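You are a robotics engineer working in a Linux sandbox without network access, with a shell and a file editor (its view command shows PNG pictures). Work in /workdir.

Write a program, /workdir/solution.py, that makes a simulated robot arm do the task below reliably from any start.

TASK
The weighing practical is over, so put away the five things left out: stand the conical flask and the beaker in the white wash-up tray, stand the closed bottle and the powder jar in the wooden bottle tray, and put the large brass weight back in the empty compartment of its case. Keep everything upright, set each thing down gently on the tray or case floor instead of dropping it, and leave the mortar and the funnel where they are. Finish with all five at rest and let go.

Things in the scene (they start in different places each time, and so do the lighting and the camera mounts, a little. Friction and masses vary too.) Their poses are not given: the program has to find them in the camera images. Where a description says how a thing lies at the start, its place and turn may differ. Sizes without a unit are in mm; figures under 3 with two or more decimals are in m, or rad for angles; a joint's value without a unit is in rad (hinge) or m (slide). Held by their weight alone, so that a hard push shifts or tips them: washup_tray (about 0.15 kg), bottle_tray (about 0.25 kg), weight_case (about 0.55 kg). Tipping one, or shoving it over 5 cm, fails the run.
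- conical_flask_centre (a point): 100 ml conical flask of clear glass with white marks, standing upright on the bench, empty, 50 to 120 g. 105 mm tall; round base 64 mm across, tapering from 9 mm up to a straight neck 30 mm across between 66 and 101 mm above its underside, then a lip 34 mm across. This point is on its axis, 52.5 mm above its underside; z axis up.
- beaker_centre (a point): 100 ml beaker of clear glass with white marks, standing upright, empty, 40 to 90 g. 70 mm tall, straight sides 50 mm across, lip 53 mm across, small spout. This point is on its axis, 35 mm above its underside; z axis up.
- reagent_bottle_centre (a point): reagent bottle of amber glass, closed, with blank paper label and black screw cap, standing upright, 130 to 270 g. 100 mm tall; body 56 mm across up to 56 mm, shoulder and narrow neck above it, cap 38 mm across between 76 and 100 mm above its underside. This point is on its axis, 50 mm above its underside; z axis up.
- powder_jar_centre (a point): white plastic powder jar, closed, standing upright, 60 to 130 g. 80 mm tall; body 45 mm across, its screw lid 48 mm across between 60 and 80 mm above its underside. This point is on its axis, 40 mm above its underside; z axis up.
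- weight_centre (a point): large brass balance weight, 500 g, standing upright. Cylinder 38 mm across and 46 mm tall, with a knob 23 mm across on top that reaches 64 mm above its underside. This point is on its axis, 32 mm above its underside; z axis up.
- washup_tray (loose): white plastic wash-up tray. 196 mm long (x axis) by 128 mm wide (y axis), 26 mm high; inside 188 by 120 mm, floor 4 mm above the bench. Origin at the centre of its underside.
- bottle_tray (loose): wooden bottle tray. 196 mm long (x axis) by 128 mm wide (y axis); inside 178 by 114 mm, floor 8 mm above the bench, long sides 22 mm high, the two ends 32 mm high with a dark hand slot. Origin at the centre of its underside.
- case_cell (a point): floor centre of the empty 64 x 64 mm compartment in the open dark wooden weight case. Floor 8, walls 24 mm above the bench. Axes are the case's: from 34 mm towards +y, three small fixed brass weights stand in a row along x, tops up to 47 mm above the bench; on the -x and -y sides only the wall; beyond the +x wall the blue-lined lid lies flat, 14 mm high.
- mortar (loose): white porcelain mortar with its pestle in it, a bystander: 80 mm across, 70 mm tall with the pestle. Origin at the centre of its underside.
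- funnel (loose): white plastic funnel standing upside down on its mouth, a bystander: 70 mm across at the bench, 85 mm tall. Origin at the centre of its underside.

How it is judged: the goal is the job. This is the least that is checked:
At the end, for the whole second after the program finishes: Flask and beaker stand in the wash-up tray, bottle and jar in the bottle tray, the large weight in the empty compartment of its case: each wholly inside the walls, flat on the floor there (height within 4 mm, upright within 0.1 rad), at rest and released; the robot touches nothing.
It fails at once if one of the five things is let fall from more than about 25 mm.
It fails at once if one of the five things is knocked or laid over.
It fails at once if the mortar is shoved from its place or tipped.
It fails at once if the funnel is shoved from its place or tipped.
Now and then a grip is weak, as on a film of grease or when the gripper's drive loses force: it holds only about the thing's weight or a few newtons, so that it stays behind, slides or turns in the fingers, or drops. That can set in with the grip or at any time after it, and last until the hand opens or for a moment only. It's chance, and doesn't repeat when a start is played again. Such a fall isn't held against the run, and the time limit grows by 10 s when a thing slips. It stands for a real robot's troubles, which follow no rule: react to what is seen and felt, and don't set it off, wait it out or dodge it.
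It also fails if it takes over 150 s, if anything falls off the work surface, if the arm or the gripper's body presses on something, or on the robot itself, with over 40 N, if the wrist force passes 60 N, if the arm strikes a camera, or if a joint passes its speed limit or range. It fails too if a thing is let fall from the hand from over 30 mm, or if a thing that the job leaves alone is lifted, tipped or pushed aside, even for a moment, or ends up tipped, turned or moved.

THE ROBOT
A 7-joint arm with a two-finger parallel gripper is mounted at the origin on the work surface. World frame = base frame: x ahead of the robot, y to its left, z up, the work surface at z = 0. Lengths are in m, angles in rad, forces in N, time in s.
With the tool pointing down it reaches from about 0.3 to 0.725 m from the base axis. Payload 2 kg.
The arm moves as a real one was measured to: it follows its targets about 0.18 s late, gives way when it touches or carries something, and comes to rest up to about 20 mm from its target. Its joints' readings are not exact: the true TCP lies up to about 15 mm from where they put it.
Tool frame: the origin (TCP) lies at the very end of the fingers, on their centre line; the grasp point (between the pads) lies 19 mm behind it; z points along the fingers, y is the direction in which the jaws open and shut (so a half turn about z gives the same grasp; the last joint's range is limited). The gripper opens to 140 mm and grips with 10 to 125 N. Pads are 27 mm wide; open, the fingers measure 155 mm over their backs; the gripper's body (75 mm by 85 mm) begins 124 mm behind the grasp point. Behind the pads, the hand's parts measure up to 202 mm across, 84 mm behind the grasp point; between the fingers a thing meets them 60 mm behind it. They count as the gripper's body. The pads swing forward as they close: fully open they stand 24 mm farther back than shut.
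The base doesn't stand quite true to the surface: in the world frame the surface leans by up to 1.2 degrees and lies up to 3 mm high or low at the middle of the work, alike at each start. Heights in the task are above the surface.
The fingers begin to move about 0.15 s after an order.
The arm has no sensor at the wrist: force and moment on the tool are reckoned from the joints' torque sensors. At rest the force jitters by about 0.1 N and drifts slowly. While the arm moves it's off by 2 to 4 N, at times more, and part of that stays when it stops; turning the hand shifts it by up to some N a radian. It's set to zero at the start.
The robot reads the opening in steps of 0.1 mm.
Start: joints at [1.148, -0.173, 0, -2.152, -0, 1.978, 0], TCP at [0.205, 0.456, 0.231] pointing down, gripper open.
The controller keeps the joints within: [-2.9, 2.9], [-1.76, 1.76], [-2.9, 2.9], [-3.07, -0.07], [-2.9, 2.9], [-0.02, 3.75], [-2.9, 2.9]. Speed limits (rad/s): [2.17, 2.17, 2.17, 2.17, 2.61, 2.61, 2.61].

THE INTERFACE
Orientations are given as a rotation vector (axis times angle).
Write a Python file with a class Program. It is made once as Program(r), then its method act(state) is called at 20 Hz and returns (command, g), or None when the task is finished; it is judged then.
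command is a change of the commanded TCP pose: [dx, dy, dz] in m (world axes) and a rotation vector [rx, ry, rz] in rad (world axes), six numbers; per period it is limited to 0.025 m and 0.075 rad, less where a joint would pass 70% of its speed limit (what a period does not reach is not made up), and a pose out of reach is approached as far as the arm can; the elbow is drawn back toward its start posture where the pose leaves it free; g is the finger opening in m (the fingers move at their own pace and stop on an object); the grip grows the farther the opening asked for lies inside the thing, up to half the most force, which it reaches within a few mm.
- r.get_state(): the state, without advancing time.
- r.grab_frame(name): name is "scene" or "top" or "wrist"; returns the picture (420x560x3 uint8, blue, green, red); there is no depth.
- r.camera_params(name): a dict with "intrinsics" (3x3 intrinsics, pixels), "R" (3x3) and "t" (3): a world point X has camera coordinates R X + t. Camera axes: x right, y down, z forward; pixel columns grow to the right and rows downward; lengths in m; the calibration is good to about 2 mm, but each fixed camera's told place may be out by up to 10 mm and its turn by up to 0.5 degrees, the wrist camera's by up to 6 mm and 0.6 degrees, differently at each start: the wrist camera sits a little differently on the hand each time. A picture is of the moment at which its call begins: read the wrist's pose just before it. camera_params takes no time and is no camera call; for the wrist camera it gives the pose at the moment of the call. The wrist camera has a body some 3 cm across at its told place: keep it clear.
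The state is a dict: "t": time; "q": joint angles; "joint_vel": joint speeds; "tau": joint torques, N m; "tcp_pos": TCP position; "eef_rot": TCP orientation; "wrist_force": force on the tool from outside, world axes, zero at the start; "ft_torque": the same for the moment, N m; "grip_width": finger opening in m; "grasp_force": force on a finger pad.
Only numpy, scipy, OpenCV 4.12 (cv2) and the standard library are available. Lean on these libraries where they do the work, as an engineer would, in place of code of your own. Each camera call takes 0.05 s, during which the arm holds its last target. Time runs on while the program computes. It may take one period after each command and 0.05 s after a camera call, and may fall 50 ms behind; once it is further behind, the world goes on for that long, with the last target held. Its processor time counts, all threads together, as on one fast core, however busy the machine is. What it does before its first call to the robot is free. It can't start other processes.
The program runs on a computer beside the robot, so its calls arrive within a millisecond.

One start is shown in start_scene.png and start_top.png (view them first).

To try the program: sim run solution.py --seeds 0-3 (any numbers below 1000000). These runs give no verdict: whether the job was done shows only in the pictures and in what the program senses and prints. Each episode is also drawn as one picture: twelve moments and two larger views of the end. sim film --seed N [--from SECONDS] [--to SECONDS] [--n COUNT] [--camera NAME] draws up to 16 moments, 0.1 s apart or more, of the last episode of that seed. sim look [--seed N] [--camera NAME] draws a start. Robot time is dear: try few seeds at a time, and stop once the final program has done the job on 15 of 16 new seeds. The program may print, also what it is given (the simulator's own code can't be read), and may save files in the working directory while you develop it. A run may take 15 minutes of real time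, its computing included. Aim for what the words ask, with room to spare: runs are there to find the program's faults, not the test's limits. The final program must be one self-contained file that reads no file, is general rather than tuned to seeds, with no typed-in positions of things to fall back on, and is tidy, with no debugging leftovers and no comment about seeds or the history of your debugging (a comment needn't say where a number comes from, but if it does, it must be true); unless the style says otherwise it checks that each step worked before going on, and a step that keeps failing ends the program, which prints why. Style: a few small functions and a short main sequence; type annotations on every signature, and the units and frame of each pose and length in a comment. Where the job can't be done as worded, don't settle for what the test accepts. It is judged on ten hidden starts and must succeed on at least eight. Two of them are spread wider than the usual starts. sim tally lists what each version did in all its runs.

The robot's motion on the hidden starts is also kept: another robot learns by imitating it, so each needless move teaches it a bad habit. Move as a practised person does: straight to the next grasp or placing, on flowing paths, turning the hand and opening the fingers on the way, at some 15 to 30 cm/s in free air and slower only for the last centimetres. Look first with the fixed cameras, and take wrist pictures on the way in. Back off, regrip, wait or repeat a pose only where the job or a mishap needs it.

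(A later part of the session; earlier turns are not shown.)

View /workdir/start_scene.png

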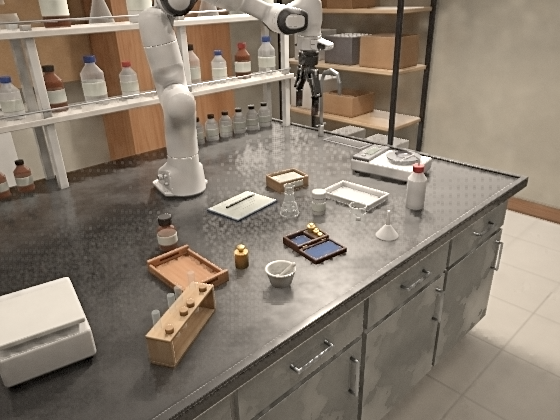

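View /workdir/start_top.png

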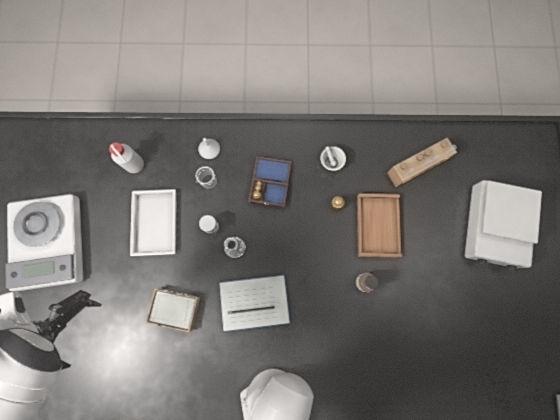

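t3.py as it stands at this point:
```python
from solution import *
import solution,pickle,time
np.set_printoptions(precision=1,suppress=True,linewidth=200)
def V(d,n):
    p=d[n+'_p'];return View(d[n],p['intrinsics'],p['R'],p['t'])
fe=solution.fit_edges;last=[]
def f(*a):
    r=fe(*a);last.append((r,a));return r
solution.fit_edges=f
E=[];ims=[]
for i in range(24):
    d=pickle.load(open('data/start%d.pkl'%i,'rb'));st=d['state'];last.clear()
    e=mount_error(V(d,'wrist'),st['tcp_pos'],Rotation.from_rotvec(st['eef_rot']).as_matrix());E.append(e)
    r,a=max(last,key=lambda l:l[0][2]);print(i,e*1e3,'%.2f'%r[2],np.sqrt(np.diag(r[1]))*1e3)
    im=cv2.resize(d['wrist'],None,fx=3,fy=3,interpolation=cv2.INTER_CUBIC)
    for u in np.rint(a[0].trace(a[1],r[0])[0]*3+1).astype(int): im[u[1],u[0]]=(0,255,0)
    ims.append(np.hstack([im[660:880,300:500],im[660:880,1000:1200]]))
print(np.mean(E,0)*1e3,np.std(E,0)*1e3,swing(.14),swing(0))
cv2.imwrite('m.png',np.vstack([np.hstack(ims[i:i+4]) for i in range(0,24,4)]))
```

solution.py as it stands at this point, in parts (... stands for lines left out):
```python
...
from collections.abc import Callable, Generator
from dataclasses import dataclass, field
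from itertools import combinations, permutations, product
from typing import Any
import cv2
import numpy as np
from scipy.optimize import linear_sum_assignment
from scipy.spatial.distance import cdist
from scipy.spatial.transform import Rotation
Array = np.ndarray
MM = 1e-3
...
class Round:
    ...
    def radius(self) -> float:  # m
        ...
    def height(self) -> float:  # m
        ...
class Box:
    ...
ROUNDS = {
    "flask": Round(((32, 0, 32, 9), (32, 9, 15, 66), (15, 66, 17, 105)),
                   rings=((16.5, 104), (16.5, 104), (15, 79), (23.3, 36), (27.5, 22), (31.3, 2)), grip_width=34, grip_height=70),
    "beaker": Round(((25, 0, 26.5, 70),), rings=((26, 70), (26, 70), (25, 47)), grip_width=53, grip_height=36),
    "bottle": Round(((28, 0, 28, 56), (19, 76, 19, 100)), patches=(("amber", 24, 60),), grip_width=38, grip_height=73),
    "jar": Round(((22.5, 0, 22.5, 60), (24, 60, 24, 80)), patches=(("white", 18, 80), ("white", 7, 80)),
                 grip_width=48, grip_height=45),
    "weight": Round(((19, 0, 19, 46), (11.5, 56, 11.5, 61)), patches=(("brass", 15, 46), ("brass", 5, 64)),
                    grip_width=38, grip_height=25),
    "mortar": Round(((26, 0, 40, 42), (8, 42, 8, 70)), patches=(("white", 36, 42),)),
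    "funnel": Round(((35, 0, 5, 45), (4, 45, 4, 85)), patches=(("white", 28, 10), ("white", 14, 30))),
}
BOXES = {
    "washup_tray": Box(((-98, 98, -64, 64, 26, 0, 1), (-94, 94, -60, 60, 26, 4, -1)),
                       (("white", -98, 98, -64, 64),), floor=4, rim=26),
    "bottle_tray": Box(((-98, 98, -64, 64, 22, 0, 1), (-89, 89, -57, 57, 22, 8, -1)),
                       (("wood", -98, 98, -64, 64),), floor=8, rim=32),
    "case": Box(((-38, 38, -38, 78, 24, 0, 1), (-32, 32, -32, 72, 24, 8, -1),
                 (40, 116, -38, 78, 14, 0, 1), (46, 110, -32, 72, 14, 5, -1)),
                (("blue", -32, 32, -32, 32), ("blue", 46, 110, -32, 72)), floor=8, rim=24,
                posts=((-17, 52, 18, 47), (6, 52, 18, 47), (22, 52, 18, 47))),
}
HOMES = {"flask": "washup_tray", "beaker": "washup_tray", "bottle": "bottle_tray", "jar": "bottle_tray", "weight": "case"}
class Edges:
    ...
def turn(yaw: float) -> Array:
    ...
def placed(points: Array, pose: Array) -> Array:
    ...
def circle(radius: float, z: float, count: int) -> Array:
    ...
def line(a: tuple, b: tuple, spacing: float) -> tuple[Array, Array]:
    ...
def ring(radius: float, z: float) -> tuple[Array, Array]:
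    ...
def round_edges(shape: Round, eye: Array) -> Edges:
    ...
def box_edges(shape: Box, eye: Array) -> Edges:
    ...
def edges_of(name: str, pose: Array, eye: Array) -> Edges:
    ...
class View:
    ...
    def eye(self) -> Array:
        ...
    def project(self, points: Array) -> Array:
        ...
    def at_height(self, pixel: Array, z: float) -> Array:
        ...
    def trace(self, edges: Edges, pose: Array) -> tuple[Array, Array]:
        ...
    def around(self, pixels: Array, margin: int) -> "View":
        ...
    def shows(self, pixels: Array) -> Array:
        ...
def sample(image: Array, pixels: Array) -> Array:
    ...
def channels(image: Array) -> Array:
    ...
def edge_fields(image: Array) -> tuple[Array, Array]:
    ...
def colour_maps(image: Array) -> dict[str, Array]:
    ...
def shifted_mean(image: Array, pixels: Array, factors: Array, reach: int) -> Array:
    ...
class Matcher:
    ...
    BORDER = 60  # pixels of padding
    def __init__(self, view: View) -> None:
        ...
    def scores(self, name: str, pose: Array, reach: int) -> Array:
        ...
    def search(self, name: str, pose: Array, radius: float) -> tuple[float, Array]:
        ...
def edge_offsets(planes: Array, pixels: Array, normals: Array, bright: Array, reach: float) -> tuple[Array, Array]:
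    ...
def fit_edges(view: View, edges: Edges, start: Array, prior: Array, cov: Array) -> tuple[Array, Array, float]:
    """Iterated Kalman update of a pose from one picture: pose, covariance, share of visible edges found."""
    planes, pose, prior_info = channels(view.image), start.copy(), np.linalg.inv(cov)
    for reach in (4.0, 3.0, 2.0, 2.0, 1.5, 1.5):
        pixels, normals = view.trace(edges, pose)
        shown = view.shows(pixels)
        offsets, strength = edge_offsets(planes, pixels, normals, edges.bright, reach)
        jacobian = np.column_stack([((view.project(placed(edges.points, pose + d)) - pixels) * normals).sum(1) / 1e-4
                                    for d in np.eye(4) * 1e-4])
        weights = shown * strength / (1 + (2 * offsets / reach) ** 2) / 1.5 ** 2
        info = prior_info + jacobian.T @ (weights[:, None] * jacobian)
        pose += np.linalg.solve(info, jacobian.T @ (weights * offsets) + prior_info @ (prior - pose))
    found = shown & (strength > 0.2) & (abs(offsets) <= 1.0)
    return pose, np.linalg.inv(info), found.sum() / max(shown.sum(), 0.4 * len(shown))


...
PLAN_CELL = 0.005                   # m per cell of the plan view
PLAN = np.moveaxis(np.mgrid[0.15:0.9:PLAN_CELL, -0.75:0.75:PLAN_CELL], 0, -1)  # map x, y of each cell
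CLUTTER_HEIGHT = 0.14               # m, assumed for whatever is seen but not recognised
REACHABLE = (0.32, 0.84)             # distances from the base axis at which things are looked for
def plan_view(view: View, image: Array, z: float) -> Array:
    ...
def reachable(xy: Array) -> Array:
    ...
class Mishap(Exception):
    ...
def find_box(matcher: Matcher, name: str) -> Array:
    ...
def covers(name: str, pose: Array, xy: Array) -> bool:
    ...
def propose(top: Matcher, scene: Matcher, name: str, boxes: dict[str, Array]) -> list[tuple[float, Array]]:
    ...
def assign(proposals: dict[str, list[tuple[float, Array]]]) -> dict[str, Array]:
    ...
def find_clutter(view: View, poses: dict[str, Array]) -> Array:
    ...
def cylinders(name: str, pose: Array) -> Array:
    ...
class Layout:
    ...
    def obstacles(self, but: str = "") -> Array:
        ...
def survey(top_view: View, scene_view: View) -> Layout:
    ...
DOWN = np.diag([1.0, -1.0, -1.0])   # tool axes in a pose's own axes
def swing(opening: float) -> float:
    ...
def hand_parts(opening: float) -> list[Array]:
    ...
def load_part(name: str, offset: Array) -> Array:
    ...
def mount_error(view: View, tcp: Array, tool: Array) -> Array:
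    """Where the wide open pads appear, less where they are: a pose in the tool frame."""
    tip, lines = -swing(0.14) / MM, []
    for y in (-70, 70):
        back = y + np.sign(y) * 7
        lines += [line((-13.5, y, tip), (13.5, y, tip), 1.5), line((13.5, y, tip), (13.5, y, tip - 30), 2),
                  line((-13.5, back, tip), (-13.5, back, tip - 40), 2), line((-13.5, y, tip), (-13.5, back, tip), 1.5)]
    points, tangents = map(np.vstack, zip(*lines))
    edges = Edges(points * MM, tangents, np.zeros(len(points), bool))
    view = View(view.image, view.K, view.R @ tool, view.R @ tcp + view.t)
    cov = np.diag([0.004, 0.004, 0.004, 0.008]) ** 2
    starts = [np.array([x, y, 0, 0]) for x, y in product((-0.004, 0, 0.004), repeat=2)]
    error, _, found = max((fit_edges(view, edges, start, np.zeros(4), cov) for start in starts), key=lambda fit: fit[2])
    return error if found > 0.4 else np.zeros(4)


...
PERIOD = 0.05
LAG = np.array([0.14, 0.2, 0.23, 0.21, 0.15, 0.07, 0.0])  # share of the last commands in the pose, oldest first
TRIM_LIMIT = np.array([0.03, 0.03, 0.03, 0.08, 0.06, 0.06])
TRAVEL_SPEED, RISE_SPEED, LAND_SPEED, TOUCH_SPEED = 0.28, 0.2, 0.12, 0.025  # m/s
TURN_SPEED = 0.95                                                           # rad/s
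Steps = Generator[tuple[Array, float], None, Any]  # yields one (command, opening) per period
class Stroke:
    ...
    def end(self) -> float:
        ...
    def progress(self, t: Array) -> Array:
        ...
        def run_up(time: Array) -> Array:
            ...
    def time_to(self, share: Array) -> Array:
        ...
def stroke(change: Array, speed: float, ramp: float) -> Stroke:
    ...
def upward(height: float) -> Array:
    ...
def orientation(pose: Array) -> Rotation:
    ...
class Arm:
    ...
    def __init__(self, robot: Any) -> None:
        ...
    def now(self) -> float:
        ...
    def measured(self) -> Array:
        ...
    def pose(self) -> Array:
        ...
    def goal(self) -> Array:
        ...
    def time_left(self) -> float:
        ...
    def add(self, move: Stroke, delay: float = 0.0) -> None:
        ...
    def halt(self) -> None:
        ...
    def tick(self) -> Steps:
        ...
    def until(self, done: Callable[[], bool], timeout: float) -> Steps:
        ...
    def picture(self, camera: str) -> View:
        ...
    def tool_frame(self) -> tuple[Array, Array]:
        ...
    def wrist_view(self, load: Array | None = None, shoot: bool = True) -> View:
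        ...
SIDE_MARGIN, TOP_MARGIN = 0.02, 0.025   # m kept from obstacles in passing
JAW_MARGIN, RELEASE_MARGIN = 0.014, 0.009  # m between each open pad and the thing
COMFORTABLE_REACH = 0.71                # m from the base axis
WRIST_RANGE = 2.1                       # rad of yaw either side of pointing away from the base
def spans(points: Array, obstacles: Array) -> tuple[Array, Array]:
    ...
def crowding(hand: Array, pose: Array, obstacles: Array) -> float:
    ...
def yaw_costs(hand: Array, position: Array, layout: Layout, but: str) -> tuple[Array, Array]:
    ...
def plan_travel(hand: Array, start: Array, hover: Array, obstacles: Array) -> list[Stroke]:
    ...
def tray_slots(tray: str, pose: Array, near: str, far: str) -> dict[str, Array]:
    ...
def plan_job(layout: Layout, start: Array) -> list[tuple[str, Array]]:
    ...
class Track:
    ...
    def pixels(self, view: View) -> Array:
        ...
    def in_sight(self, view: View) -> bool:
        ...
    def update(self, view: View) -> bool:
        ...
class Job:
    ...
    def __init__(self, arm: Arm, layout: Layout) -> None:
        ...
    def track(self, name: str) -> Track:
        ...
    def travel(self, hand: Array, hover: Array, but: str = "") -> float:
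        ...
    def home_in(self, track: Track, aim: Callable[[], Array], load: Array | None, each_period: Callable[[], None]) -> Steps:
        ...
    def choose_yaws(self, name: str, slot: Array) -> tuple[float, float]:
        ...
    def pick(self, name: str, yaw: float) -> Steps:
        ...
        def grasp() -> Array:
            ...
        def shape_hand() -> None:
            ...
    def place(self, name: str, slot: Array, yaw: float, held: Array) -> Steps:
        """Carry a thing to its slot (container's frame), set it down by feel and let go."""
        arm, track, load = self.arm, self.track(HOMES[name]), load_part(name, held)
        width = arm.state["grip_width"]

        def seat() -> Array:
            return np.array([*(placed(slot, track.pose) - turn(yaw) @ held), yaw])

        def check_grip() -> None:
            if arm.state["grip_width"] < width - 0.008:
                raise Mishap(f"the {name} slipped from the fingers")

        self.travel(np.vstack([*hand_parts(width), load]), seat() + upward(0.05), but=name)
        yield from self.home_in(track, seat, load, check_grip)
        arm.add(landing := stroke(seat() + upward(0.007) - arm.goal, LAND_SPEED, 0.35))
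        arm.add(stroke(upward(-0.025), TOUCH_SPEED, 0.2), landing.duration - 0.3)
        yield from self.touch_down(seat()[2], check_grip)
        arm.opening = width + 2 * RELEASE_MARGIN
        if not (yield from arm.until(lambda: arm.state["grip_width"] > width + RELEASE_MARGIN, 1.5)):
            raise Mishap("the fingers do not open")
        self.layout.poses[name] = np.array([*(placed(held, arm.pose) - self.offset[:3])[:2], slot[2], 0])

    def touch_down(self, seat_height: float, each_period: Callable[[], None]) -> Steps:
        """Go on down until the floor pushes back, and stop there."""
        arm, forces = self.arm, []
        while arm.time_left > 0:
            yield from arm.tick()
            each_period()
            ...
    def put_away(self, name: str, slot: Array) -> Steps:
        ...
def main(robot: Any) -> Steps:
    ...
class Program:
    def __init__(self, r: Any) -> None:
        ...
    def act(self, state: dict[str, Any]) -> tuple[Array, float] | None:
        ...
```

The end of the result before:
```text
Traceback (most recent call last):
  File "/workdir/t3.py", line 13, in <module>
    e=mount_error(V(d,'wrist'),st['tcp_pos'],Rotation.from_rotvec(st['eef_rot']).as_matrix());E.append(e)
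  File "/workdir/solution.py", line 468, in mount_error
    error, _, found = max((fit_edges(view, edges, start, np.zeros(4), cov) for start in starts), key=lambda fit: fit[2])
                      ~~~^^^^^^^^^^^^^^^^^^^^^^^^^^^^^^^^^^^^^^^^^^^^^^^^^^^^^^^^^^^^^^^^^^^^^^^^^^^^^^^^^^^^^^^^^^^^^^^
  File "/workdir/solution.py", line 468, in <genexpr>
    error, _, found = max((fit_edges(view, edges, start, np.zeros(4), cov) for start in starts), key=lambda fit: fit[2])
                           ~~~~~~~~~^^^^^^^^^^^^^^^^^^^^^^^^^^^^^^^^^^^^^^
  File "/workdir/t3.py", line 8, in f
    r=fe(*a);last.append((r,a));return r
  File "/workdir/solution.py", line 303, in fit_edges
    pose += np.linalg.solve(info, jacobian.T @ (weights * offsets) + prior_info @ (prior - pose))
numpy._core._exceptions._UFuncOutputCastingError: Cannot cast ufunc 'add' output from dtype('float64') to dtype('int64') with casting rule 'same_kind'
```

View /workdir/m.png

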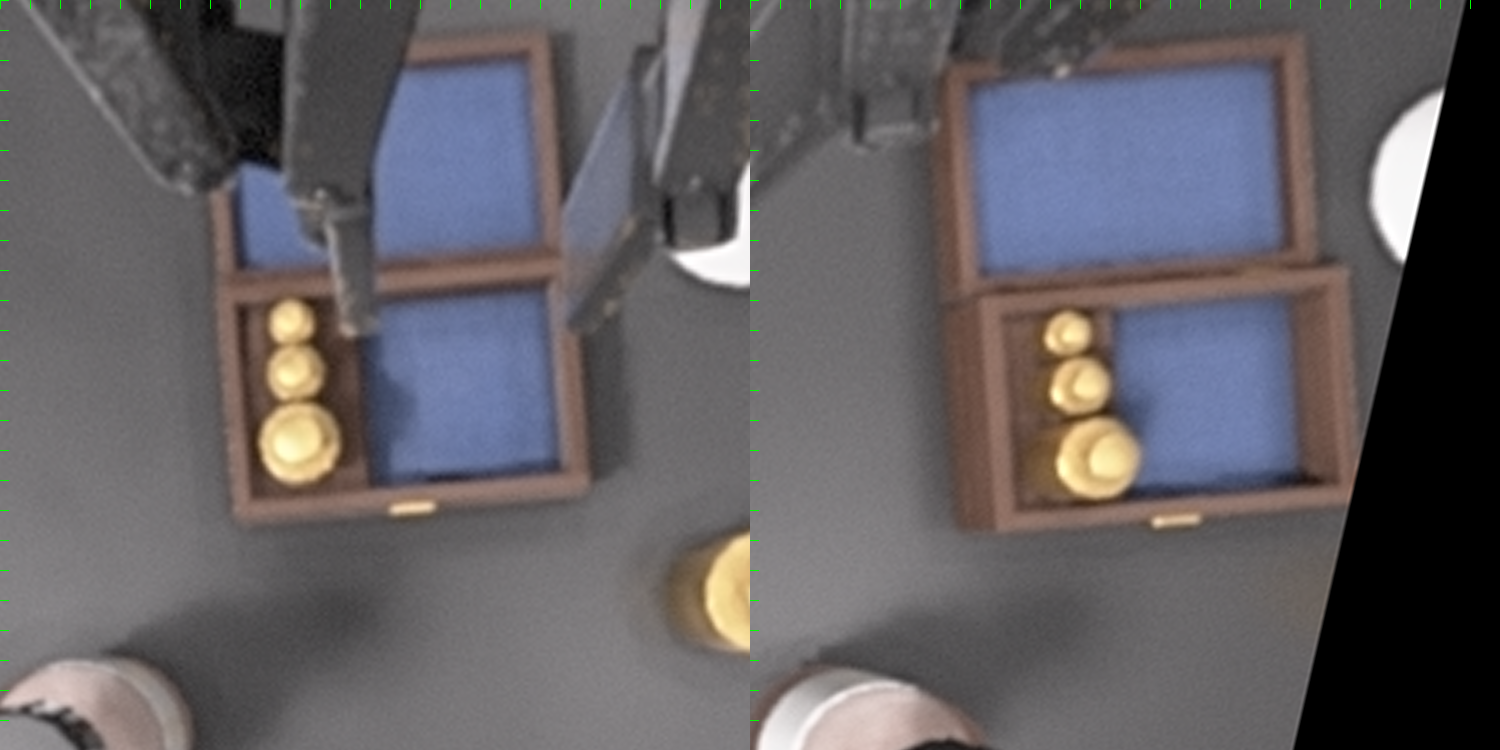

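```bash
cd /workdir; sed -i 's/channels(view.image), start.copy()/channels(view.image), start.astype(float)/' part1.py; cat part1.py part2.py > solution.py; python3 t3.py
```

View /workdir/m.png

```text
0 [ 4.3 -0.9 -4.   0.1] 0.68 [0.3 0.2 0.7 3.8]
1 [ 3.8  4.6 -2.6 -3.4] 0.80 [0.2 0.2 0.6 3.7]
2 [ 0.6  1.  -3.5 -0.4] 0.82 [0.2 0.3 0.8 4.3]
3 [ 5.3 -0.6 -0.2  5.2] 0.78 [0.2 0.2 0.6 3.4]
4 [-2.7 -1.4  1.1  2.3] 0.72 [0.2 0.2 0.7 3.4]
5 [-1.2  0.4  2.5 -0.8] 0.77 [0.3 0.2 0.7 3.9]
6 [ 2.7 -1.1 -6.2  1.8] 0.72 [0.3 0.2 0.7 4.2]
7 [ 4.4 -0.2  0.3 -4.1] 0.84 [0.3 0.3 0.8 4.3]
8 [ 1.1 -2.6 -2.4 -1.7] 0.79 [0.3 0.2 0.8 3.7]
9 [ 1.7  2.1 -2.3 12.5] 0.89 [0.3 0.2 0.6 3.7]
10 [ 4.4  4.6  1.  -2.7] 0.73 [0.2 0.2 0.6 3.6]
11 [ 5.2 -2.   0.4 -3.9] 0.85 [0.2 0.2 0.6 3.7]
12 [ 0.2  1.1 -5.8  1.2] 0.70 [0.3 0.3 0.7 4.4]
13 [  3.2  -3.4  -3.6 -20.4] 0.79 [0.2 0.2 0.8 3.8]
14 [ 2.8 -0.7 -2.8  6. ] 0.92 [0.3 0.3 0.8 4.1]
15 [-1.4  4.9 -2.4  1.6] 0.54 [0.4 0.4 1.6 6.2]
16 [-2.6  0.6 -5.4 -0. ] 0.70 [0.3 0.2 0.6 3.8]
17 [ 2.8  0.8 -4.9  0.3] 0.76 [0.4 0.3 0.7 5.4]
18 [ 4.8 -0.4 -5.6  7.2] 0.65 [0.3 0.3 0.7 4. ]
19 [-0.1  3.3 -1.7  0.9] 0.79 [0.4 0.2 0.7 4.7]
20 [-0.6 -0.3 -3.1  2.4] 0.77 [0.2 0.3 0.7 3.7]
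21 [ 0.7  0.4 -3.9  4.5] 0.83 [0.2 0.2 0.7 3.7]
22 [ 2.4 -0.6 -0.1  4.4] 0.89 [0.3 0.3 0.7 4. ]
23 [ 2.2 -0.3 -6.1  9.3] 0.73 [0.2 0.3 0.8 4.1]
[ 1.8  0.4 -2.6  0.9] [2.4 2.1 2.5 6. ] 0.024006579232146687 0.0001250782228091052
```

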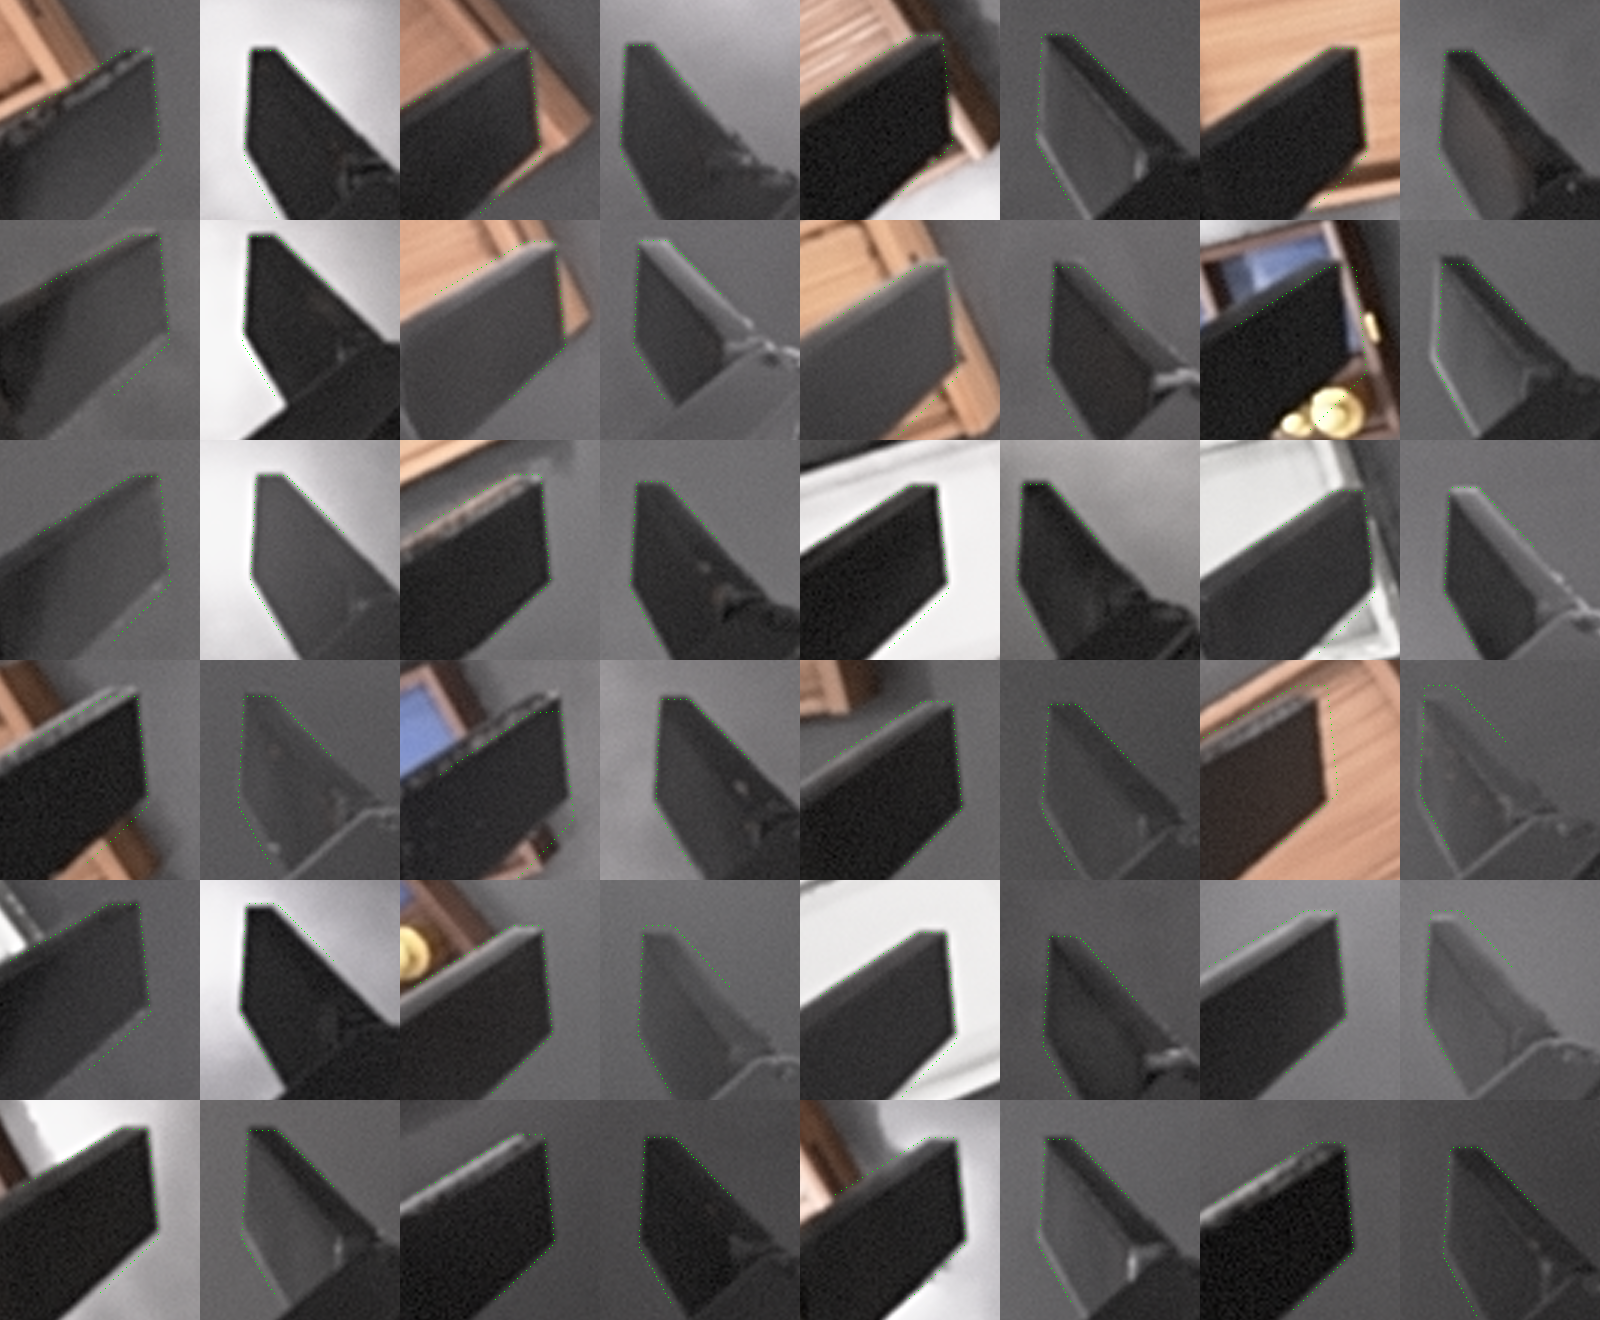

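```bash
cd /workdir; python3 - <<'E'
s=open('part2.py').read()
s=s.replace("""    error, _, found = max((fit_edges(view, edges, start, np.zeros(4), cov) for start in starts), key=lambda fit: fit[2])
""","""    fits = [fit_edges(view, edges, start, np.zeros(4), cov) for start in starts]
    error, _, found = min(fits, key=lambda fit: np.linalg.det(fit[1]))
""").replace("(13.5, y, tip - 30), 2)","(13.5, y, tip - 16), 2)").replace("product((-0.004, 0, 0.004), repeat=2)","product((-0.005, -0.002, 0.002, 0.005), repeat=2)")
open('part2.py','w').write(s)
E
cat > dbg_tail.py <<'E'

import pickle as _pk, time as _tm
np.set_printoptions(precision=1,suppress=True,linewidth=200)
_L={'st':[],'fr':[],'ev':[],'pics':[]}
_up=Track.update
def _update(s,view):
    p=s.pose.copy();c=s.cov.copy();t0=_tm.process_time();ok=_up(s,view)
    _L['fr'].append((_A[0].now,s.name,view.image,view.K,view.R,view.t,view.hidden,p,s.pose.copy(),ok,s.sightings,_tm.process_time()-t0,_A[0].pose,c));return ok
Track.update=_update
_A=[];_ai=Arm.__init__
def _init(s,r): _ai(s,r);_A.append(s)
Arm.__init__=_init
_pic=Arm.picture
def _p2(s,c):
    v=_pic(s,c);_L['pics'].append((s.now,c,v.image,v.K,v.R,v.t));return v
Arm.picture=_p2
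def _wrap(n):
    f=getattr(Job,n)
    def g(s,*a,**k):
        _L['ev'].append((s.arm.now,n,'in',[x for x in a if isinstance(x,(str,float))]))
        try: r=yield from f(s,*a,**k)
        except Mishap as m:
            print('%.2f'%s.arm.now,n,'MISHAP',m);_L['ev'].append((s.arm.now,n,'mishap',str(m)));raise
        _L['ev'].append((s.arm.now,n,'out',r));_L['layout']=s.layout.poses
        if n=='pick': print('%.2f'%s.arm.now,a[0],'yaw %.2f'%a[1],'held',r*1e3,'w %.1f'%(s.arm.state['grip_width']*1e3),'off',s.offset[:3]*1e3,'err',(s.arm.pose-s.arm.goal)*1e3)
        if n=='touch_down': print('%.2f'%s.arm.now,'   touch dz %.1f'%((s.arm.pose[2]-a[0])*1e3),'yaw %.2f'%s.arm.pose[3],'off',s.offset[:3]*1e3,'w %.1f'%(s.arm.state['grip_width']*1e3),r)
        return r
    setattr(Job,n,g)
for _n in ('pick','place','touch_down','home_in'): _wrap(_n)
_act=Program.act
def _a2(s,st):
    try: o=_act(s,st)
    except Exception:
        import traceback;print(traceback.format_exc());o=None
    a=_A[0];_L['st'].append((st,a.sent[-1][1],a.trim.copy(),a.opening,a.measured,a.goal))
    if o is None:
        a.picture('top');a.picture('scene');print('mount',a.mount*1e3)
        _pk.dump(_L,open('/workdir/data/run_%d.pkl'%_tm.time_ns(),'wb'))
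    return o
Program.act=_a2
E
cat > go.sh <<'E'
#!/bin/bash
# usage: go.sh first last
cd /workdir; [ -f part1.py ] && cat part1.py part2.py > solution.py; cat solution.py dbg_tail.py > dbg.py
for s in $(seq $1 ${2:-$1}); do sim run dbg.py --seeds $s | grep -v '^1 run'; mv data/run_*.pkl data/r$s.pkl; done
E
chmod +x go.sh; cat part1.py part2.py > solution.py; python3 t3.py | tail -1; time ./go.sh 0
```

```text
[ 2.3  0.4 -2.5  0.9] [2.1 2.1 2.4 5.2] 0.024006579232146687 0.0001250782228091052
seed 0: ran (24.62 s, 1.18 s of it while the program computed)
  peaks (forces smoothed over 0.04 s; joint_speed as a share of its limit): {'wrist_N': 7.85, 'joint_speed': 0.53}
  printed:
    3.88 jar yaw 1.12 held [ -0.    0.  -41.4] w 45.7 off [ 0.9 -7.   8.4] err [ 1.5 -0.7 -1.8  1. ]
    6.17    touch dz 0.9 yaw 1.13 off [ 0.6 -9.3  9.5] w 45.8 None
    9.53 beaker yaw 0.77 held [ -3.1   0.  -31. ] w 49.0 off [-3.5 -8.9 12. ] err [ 3.7  0.7 -2.7 -0.3]
    13.47    touch dz -9.7 yaw -0.08 off [-10.4  -7.7  15.4] w 48.9 None
    16.23 flask yaw -0.14 held [  1.9   0.  -65.5] w 29.2 off [ -3.  -14.1   2.7] err [-2.  -0.4 -3.8 -1.9]
    18.73    touch dz -4.7 yaw -0.13 off [-12.7 -13.1   6.3] w 29.0 None
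    22.62 weight yaw -1.39 held [ -1.1  -0.  -22. ] w 35.1 off [ -0.2 -17.8  -2.2] err [ 1.  -0.9 -2.  -1.8]
    23.23 home_in MISHAP the weight slipped from the fingers
    23.23 place MISHAP the weight slipped from the fingers
    Stopped: the weight slipped from the fingers.
    mount [ 4.4 -0.9 -4.  -0.7]
seed 0 drawn, picture: /workdir/pics/film_26_0.png

real	0m49.878s
user	0m0.036s
sys	0m0.015s
```

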